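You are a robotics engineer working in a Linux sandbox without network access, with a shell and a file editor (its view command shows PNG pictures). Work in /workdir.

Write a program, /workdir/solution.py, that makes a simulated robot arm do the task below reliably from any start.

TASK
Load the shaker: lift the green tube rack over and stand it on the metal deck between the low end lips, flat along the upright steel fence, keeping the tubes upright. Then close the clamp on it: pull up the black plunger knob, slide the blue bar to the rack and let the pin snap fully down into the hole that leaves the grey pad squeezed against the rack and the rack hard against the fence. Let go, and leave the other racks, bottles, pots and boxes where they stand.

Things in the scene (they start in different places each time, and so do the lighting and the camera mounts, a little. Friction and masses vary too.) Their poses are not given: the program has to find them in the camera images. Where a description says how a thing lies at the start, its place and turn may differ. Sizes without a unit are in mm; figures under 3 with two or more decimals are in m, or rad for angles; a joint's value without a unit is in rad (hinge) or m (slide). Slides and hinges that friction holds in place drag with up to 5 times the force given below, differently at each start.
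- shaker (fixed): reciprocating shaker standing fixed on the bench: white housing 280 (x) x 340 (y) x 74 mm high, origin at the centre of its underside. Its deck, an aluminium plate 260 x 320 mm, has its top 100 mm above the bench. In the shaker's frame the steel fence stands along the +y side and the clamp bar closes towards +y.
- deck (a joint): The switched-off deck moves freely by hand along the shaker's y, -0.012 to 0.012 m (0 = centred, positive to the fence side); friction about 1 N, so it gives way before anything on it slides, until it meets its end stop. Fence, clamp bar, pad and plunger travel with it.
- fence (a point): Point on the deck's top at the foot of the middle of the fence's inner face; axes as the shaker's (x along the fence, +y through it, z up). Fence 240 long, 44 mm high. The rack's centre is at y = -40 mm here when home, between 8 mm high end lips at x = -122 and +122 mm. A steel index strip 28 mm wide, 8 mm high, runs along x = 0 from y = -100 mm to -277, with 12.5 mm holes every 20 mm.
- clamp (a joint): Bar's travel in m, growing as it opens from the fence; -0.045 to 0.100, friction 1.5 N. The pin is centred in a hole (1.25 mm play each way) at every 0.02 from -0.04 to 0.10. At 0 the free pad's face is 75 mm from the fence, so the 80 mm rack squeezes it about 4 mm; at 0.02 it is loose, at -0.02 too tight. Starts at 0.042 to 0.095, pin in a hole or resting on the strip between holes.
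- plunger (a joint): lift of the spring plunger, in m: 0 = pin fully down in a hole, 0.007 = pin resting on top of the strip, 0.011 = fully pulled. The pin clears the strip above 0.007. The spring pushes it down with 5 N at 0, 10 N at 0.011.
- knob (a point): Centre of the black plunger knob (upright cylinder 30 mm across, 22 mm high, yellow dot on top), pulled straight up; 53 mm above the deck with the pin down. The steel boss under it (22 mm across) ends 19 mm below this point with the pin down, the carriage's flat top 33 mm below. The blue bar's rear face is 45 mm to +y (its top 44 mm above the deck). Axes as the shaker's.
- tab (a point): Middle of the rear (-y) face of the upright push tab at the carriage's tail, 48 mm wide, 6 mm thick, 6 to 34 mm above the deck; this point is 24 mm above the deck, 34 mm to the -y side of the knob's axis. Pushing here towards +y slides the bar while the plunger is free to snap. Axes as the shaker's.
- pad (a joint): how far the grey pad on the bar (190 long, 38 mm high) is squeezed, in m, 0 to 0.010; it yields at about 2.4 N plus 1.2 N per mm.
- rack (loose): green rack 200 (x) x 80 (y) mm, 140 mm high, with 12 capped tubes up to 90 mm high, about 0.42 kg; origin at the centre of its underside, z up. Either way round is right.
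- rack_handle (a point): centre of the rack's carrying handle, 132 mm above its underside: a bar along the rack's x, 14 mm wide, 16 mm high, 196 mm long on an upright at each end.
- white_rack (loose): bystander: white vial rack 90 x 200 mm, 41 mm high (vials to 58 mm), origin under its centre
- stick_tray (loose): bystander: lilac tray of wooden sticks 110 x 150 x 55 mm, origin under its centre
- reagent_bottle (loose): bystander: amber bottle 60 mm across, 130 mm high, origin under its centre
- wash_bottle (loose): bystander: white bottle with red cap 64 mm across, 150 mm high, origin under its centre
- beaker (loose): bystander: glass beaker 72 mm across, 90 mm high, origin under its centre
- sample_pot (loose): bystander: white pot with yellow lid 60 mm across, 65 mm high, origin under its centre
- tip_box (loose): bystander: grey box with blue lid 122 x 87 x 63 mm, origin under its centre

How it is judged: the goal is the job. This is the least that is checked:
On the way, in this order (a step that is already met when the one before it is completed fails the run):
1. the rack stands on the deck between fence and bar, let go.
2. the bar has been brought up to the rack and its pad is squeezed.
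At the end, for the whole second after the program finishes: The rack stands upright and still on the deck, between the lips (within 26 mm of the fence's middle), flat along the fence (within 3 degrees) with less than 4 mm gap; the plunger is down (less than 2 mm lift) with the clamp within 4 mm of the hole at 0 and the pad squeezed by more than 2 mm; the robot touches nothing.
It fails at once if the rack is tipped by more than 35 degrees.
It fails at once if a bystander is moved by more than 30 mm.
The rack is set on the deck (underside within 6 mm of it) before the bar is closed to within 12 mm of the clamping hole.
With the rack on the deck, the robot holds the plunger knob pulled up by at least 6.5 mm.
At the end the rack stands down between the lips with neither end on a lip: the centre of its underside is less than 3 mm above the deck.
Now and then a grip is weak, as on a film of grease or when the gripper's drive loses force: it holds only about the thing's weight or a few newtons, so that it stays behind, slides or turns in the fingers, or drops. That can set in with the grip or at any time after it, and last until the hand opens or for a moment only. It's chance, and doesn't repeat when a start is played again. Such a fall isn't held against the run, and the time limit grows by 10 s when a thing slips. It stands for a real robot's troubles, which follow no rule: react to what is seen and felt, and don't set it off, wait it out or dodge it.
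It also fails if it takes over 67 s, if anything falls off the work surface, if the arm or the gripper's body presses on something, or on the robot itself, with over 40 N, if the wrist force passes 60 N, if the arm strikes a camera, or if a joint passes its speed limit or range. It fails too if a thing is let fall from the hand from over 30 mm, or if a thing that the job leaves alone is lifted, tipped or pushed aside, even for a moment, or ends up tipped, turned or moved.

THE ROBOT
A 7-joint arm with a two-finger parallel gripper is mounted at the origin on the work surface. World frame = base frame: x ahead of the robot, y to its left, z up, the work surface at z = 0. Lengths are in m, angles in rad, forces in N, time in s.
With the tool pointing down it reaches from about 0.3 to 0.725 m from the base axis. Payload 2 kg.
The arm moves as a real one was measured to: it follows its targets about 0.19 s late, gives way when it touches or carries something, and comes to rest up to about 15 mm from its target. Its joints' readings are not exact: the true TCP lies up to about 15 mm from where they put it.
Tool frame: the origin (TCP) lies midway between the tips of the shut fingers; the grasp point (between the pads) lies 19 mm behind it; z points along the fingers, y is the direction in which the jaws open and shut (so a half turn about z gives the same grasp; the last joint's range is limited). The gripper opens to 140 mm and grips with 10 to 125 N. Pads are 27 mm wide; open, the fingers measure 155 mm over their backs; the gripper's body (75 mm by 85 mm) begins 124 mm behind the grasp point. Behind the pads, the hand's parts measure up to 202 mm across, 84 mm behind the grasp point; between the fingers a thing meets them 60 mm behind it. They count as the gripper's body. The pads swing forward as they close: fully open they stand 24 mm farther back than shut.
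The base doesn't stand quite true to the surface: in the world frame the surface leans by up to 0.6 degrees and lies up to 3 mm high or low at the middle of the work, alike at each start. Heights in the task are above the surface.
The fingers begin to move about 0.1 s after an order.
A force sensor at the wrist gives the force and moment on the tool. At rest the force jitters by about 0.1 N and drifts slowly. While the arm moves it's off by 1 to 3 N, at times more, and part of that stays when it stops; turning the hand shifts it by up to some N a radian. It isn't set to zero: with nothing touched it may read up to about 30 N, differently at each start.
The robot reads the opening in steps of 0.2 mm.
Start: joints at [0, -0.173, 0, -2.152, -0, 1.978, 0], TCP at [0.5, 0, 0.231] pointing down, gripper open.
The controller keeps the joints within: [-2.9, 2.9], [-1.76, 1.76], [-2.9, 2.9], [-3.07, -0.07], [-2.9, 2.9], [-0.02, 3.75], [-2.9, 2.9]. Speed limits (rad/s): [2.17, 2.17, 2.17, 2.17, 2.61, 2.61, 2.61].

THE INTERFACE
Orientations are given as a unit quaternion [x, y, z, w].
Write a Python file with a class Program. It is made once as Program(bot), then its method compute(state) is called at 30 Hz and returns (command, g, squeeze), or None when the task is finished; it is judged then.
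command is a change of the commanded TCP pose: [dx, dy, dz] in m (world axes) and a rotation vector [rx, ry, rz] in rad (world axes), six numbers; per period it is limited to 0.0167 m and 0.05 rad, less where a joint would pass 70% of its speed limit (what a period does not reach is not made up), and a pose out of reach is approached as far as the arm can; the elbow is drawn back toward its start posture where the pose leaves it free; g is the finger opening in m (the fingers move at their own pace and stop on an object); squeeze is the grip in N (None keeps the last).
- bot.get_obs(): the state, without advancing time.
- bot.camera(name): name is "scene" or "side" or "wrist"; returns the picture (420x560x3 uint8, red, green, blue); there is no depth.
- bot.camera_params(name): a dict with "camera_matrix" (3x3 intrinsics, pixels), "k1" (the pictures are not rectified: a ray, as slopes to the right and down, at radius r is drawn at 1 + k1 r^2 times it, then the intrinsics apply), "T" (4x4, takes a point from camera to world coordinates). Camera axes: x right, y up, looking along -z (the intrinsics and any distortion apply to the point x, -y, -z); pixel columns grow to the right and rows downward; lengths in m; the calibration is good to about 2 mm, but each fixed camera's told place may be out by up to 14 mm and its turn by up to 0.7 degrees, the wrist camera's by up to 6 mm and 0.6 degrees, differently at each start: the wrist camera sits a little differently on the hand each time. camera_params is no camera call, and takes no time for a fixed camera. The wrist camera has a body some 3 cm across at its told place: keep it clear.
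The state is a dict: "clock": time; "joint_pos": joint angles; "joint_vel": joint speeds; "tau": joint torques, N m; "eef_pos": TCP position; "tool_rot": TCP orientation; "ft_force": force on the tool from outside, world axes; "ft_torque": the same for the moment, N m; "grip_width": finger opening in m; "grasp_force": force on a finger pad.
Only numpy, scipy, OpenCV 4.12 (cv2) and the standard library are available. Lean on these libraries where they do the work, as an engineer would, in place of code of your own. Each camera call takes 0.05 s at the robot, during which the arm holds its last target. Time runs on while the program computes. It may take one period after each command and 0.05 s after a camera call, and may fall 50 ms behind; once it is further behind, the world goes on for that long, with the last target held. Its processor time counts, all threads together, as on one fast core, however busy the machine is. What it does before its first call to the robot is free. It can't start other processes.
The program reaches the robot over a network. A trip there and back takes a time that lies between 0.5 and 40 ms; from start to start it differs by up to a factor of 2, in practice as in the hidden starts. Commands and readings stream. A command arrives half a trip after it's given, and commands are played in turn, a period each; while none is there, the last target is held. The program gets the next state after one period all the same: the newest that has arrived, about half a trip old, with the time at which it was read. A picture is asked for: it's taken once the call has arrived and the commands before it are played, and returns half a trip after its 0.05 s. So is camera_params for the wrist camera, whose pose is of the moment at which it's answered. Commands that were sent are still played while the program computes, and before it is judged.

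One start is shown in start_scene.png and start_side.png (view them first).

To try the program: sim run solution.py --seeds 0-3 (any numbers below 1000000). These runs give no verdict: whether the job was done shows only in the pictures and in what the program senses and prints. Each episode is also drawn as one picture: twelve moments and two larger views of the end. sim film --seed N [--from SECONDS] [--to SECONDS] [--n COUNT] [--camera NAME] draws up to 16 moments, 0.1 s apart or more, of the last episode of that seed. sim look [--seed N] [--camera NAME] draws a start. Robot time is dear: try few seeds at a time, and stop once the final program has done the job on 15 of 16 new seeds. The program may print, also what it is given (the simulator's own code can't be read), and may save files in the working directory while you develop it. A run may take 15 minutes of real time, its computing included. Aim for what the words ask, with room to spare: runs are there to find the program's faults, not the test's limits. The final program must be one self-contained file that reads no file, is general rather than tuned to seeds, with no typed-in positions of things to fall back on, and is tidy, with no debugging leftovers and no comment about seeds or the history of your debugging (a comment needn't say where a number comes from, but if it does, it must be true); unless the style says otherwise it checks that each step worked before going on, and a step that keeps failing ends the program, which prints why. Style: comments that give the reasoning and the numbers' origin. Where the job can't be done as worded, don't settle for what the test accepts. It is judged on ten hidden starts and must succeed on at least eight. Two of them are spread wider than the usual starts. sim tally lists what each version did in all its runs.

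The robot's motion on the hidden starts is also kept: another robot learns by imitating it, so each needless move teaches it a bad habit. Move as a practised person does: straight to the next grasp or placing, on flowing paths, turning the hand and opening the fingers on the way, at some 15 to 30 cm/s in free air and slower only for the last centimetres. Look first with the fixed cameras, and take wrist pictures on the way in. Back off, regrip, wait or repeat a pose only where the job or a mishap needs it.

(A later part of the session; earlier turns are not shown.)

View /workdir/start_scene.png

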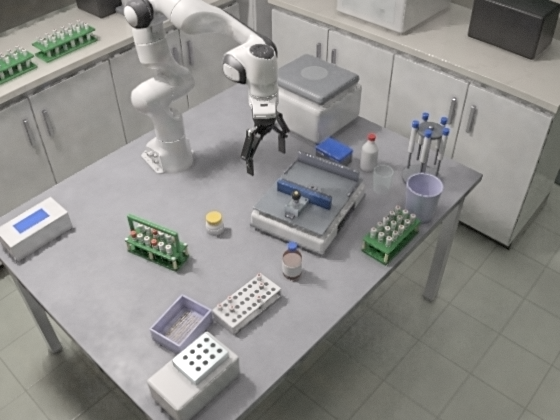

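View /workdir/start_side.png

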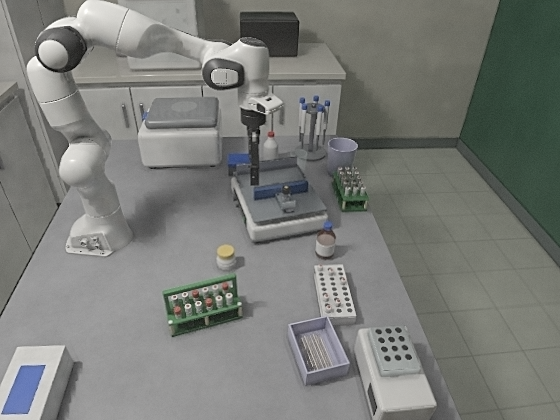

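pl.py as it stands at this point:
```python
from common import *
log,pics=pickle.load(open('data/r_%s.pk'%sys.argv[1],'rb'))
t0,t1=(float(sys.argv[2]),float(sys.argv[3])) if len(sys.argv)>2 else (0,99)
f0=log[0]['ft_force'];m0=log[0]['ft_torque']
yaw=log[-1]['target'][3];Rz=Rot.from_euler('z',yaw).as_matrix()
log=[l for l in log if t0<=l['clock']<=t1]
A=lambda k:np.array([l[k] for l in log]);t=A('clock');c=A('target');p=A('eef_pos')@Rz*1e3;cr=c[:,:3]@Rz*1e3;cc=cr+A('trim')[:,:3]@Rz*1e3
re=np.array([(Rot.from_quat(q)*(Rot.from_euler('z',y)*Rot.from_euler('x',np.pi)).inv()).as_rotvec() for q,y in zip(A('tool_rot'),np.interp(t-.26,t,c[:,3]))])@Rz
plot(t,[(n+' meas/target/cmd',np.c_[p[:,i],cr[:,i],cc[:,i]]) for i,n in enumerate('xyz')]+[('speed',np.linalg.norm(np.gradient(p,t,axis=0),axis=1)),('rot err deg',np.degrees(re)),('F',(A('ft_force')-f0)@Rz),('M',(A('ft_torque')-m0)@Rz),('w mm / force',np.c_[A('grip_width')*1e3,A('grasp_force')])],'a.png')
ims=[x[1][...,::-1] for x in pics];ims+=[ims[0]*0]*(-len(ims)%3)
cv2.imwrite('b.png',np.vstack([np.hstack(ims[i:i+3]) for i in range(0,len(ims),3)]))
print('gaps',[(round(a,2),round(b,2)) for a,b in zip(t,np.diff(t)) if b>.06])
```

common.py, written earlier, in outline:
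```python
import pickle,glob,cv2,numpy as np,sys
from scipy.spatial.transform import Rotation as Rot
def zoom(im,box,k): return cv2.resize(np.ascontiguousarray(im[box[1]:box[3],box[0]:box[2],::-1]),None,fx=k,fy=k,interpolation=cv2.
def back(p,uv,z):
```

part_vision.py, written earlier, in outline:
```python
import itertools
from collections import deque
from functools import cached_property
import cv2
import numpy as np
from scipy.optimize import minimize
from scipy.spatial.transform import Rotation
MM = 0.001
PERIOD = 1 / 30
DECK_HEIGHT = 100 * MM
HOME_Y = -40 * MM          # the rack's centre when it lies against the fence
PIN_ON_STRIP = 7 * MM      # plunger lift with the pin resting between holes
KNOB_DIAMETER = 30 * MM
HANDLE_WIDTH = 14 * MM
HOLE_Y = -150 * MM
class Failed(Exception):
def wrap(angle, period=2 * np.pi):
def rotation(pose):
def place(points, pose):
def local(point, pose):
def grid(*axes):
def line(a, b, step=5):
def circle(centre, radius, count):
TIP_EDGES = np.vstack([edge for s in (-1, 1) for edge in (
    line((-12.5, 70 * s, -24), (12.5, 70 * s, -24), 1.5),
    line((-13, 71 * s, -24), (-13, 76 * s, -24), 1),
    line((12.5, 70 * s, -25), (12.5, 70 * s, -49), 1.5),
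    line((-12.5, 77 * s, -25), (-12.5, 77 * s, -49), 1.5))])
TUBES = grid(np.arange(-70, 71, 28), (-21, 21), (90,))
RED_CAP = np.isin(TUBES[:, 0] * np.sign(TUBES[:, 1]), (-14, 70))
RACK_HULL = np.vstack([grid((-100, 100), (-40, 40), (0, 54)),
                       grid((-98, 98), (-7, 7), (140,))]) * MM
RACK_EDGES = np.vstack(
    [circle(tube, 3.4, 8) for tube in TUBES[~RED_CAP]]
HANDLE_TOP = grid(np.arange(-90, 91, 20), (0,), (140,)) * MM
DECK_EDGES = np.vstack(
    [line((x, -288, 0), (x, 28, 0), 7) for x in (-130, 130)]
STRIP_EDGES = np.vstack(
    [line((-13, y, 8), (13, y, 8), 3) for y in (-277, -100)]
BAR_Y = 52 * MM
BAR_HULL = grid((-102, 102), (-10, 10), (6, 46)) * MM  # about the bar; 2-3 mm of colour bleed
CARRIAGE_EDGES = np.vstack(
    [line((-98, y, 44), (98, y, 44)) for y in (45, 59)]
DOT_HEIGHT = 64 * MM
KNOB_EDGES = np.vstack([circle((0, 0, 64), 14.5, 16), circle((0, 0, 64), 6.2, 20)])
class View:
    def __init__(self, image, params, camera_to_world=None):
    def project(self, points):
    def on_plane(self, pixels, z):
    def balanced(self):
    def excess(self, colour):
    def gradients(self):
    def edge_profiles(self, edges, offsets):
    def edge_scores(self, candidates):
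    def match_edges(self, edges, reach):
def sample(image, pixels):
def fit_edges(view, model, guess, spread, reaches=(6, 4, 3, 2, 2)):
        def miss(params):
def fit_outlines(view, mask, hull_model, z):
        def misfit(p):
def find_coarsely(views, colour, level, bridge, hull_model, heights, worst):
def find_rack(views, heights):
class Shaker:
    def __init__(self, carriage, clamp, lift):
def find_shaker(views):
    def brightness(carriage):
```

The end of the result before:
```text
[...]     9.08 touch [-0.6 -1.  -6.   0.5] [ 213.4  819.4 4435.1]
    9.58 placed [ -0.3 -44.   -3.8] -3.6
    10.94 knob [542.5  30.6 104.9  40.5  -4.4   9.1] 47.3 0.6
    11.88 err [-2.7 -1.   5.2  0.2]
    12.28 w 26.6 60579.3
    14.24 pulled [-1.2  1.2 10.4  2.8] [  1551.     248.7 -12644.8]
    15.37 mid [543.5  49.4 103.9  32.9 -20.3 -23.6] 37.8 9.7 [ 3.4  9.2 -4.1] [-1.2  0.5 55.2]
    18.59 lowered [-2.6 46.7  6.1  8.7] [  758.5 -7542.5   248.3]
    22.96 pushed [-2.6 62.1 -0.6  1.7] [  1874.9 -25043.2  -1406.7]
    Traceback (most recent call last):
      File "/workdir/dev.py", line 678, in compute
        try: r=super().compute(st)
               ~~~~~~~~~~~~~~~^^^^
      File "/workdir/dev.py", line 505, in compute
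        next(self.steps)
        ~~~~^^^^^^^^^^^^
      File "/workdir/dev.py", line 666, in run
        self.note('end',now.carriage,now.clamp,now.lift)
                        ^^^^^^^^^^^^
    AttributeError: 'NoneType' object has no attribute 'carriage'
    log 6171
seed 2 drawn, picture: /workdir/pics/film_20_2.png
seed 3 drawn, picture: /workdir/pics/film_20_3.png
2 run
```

```bash
cd /workdir; python3 pl.py 6168 0 12.5; mv a.png c.png;  python3 pl.py 6168 11 27
```

View /workdir/c.png

View /workdir/a.png

View /workdir/b.png

View /workdir/pics/film_20_2.png

```text
gaps [(np.float64(0.0), np.float64(0.44)), (np.float64(1.98), np.float64(0.12)), (np.float64(6.77), np.float64(0.13)), (np.float64(9.5), np.float64(0.13)), (np.float64(10.93), np.float64(0.12))]
gaps [(np.float64(15.89), np.float64(0.12)), (np.float64(16.68), np.float64(0.12)), (np.float64(24.54), np.float64(0.13))]
```

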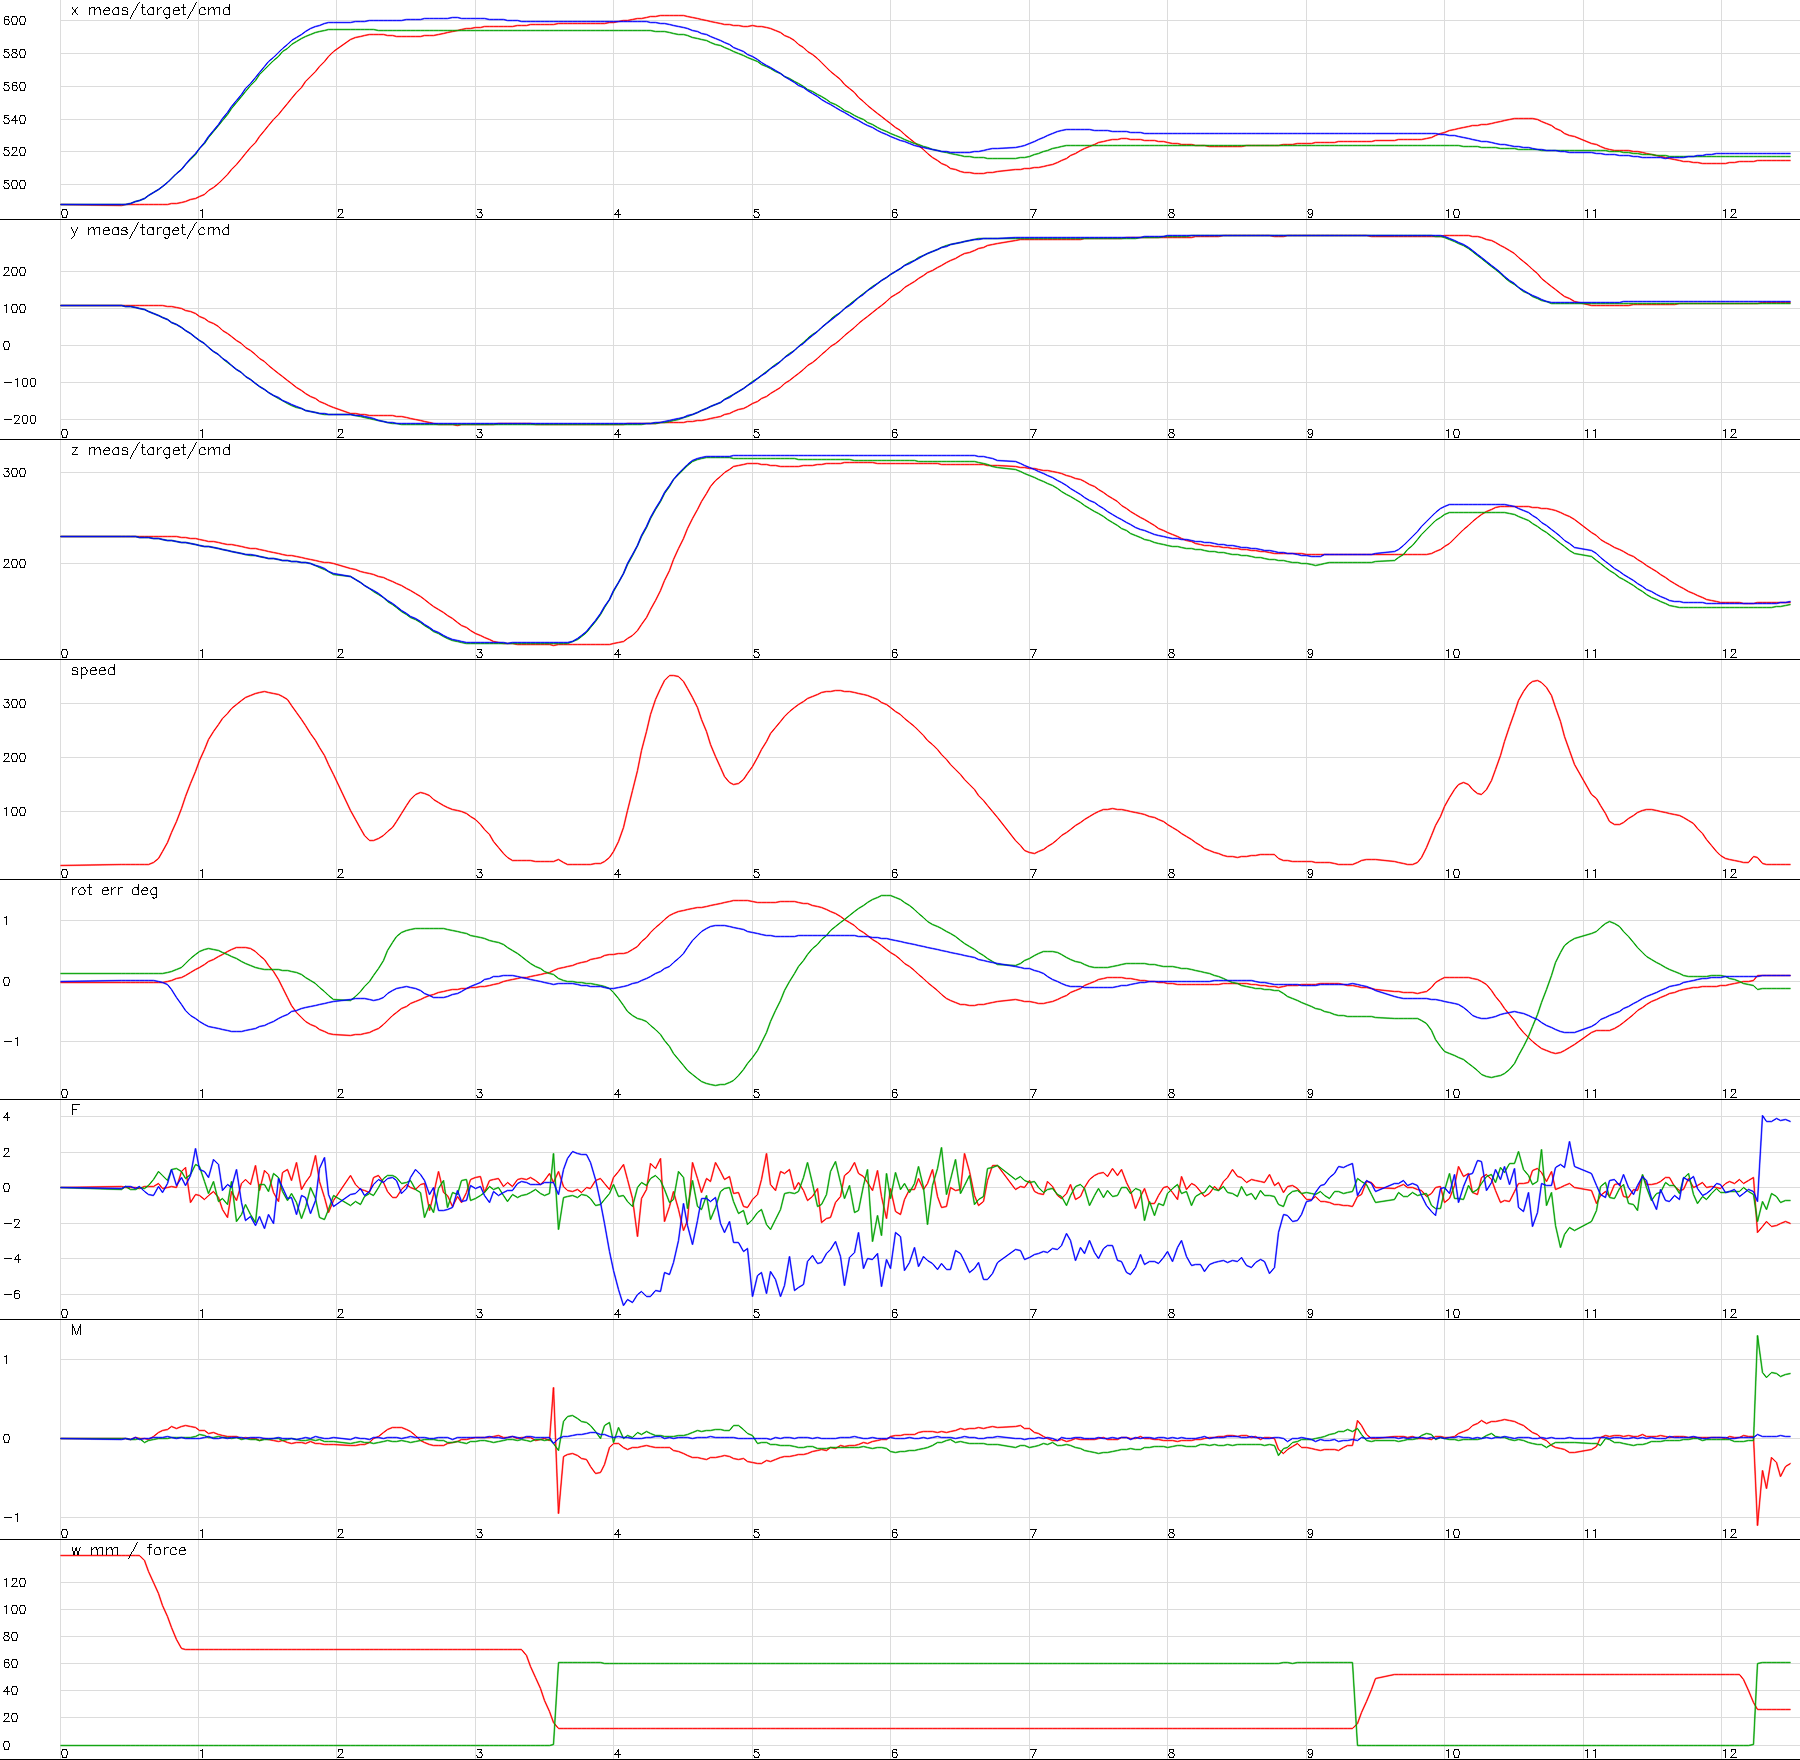

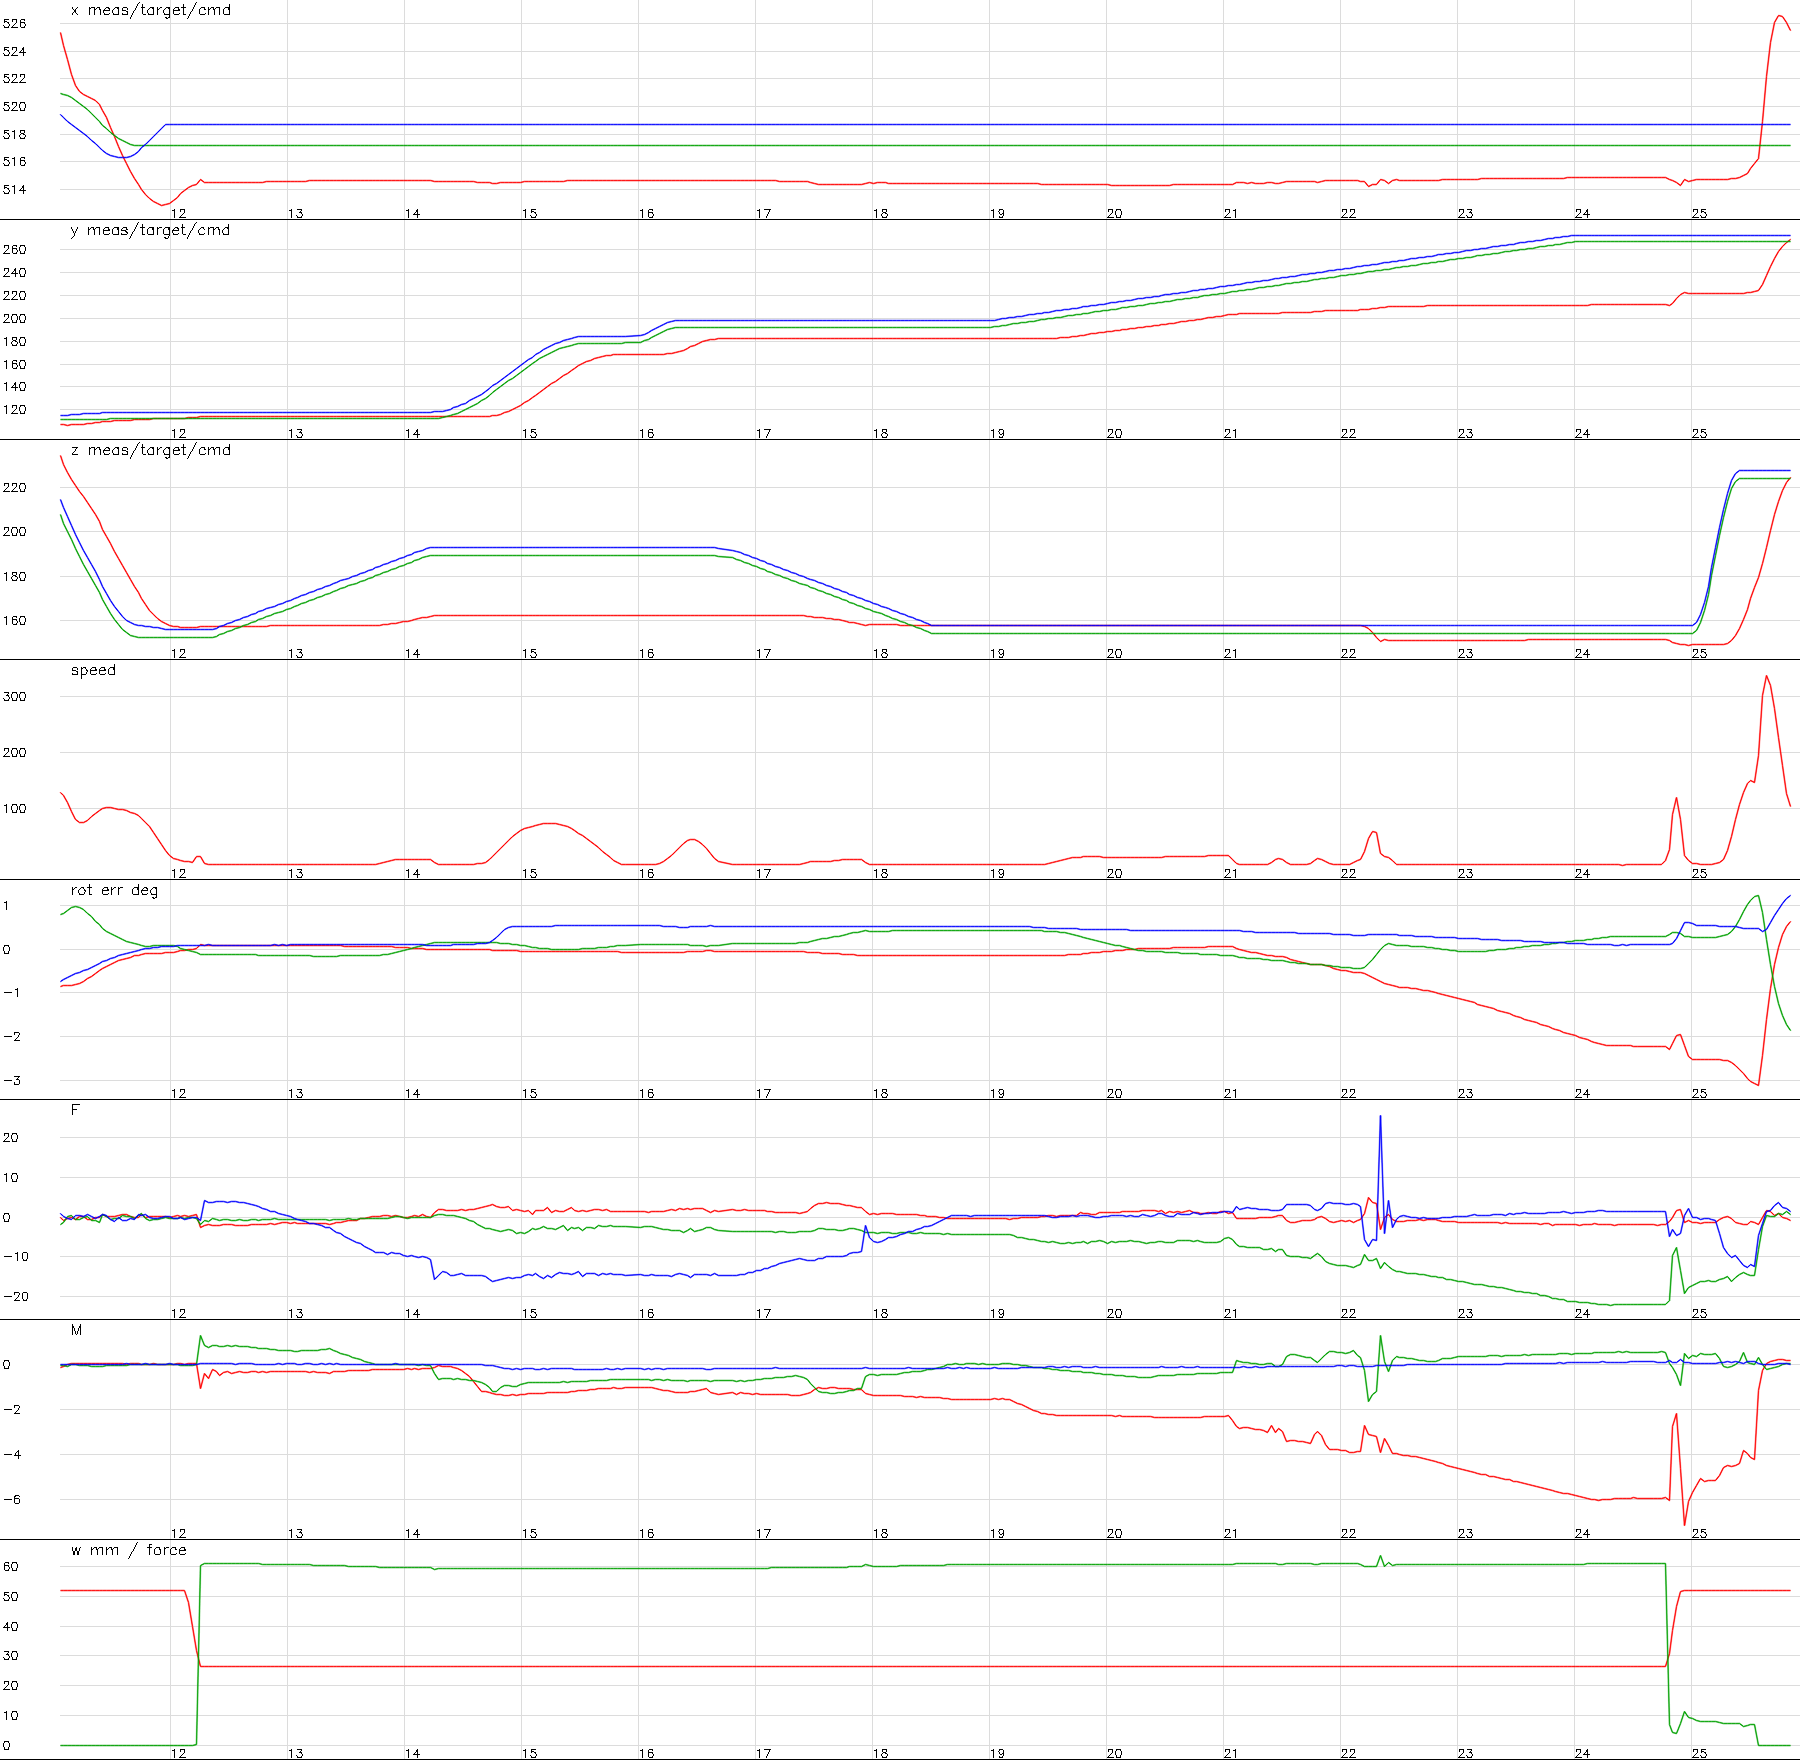

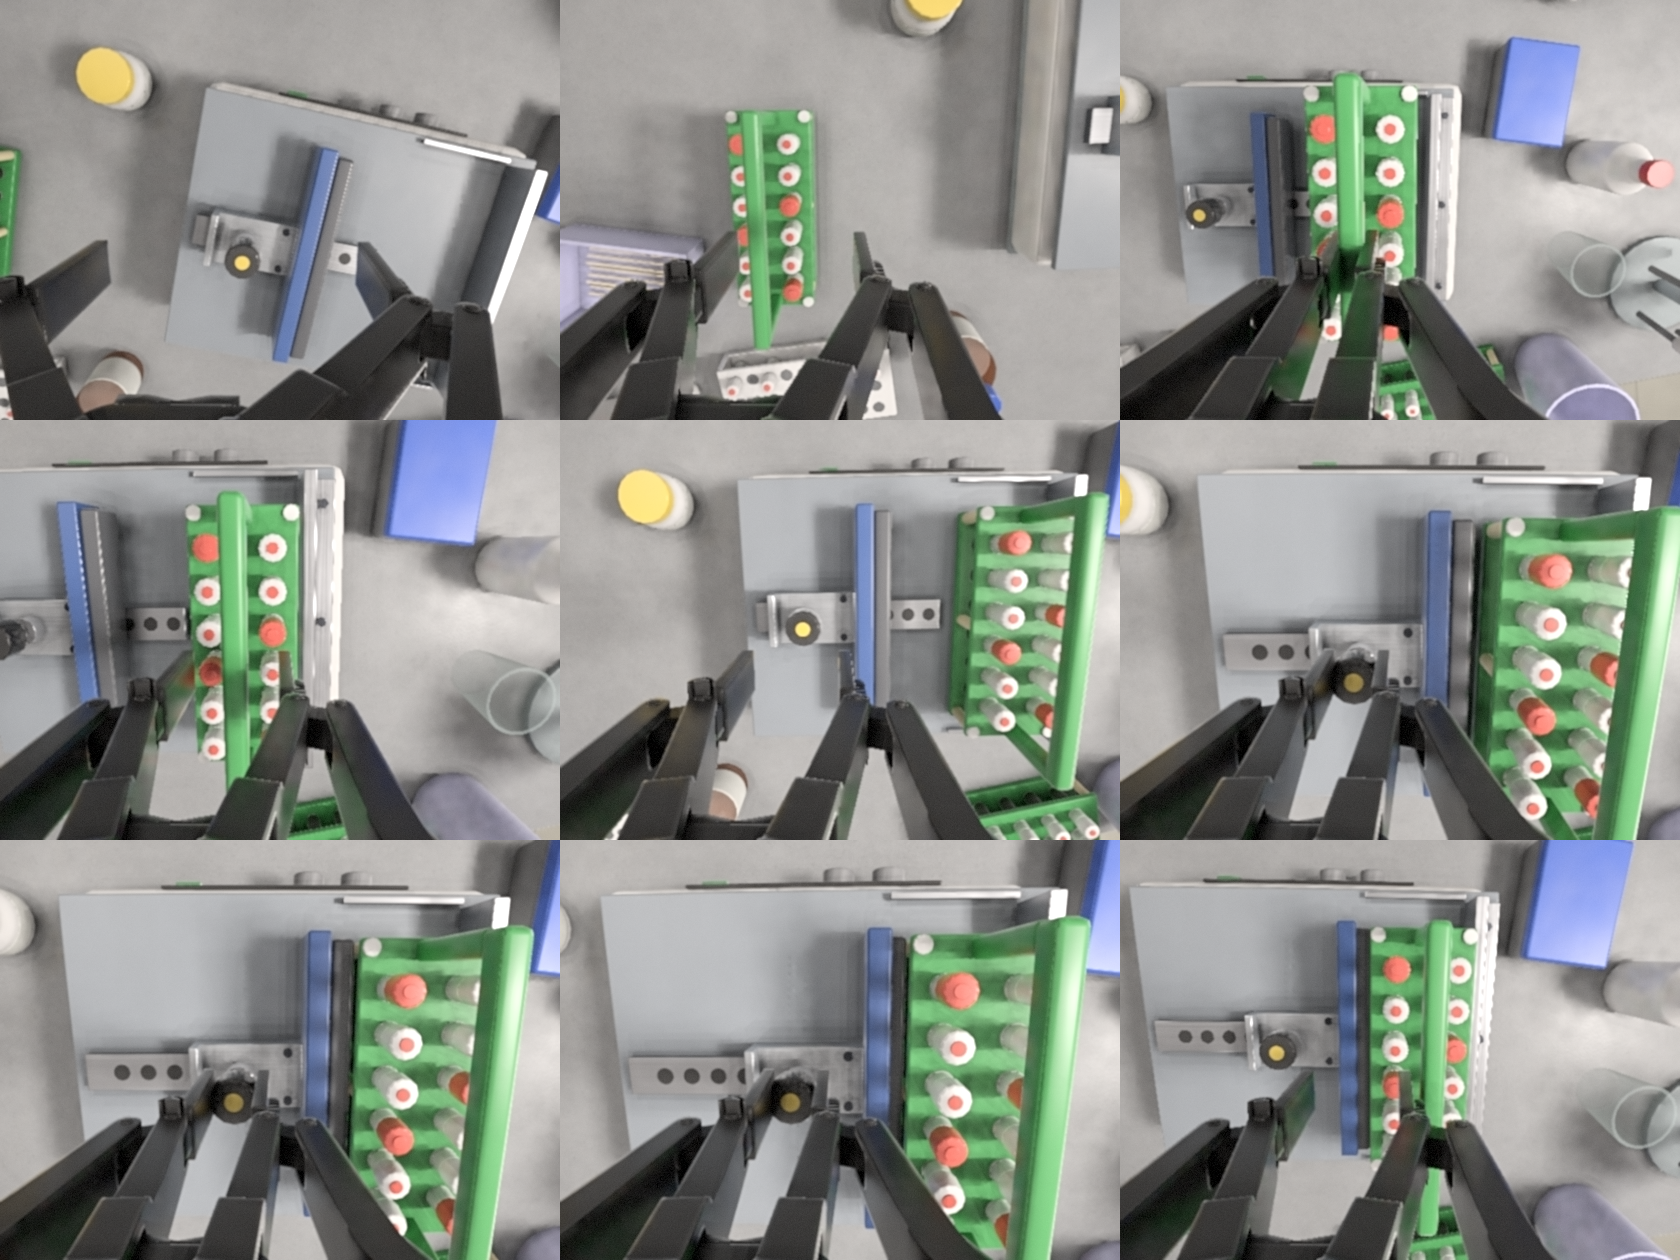

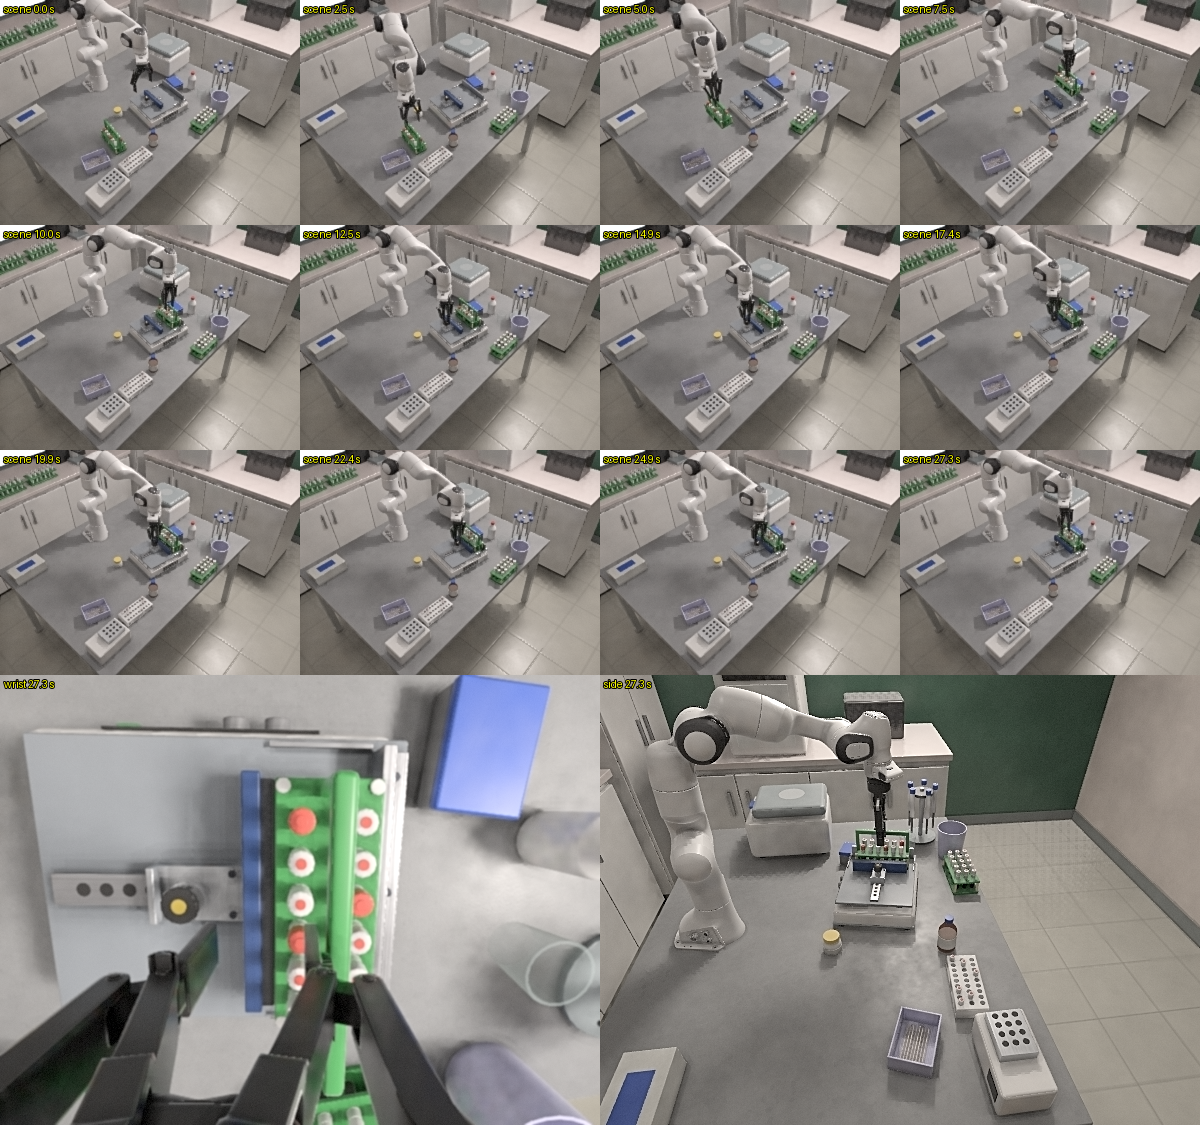

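```bash
cd /workdir; cat >> common.py <<'E'
def draw(v,E,s,k=2):
    im=zoom(v.image,(0,0,560,420),k)
    for u,o in zip(v.project(E[:,0]),s): cv2.circle(im,tuple(((u+.5)*k).astype(int)),1,(0,255,0) if o>.3 else (0,0,255),-1)
    return im
E
cat > t6.py <<'E'
from common import *
import part_vision as pv
from part_vision import *
np.set_printoptions(precision=1)
rec=[];_f=pv.fit_edges
def spy(view,model,*a,**k):
    p,s=_f(view,model,*a,**k);rec.append((s.mean(),model(p),s,p));return p,s
pv.fit_edges=spy
out=[]
log,pics=pickle.load(open('data/r_6171.pk','rb'))
g=Shaker(np.array([.5434,.0304,.1,.044]),.047,.007)
for j in (2,4,5,7):
    v=View(pics[j][1],pics[j][2],pics[j][3]);rec.clear()
    s=measure_shaker(v,g,(-.01,.1))
    for r in rec: print(j,round(r[0],2),r[3]*1e3)
    out.append(draw(v,*max(rec,key=lambda r:r[0])[1:3])[:700,:940] if rec else zoom(v.image,(0,0,470,350),2))
cv2.imwrite('a.png',np.vstack([np.hstack(out[:2]),np.hstack(out[2:])]))
E
python3 t6.py
```

View /workdir/a.png

```text
2 0.31 [547.   24.4 104.  120.1  13.   20.1  47.1  -0.6]
2 0.58 [547.1  29.7 102.3  40.2  32.6 -16.2  39.8   9. ]
4 0.57 [542.6  28.9 104.1  33.9 -54.   16.8  46.8  -0.2]
4 0.55 [542.5  29.7 105.3  33.1 -28.3  11.4  45.6   0.4]
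5 0.44 [543.6  48.8 101.9  31.2 -41.  -25.3  34.1  12.9]
5 0.5 [543.1  50.2 100.5  45.4 -21.   -5.4  31.6  12. ]
7 0.52 [542.3  90.6 101.3  46.9 -13.5  -9.6  -2.9   0.5]
7 0.47 [541.7  89.7 103.4  42.  -38.3   0.4  19.2  -0.7]
```

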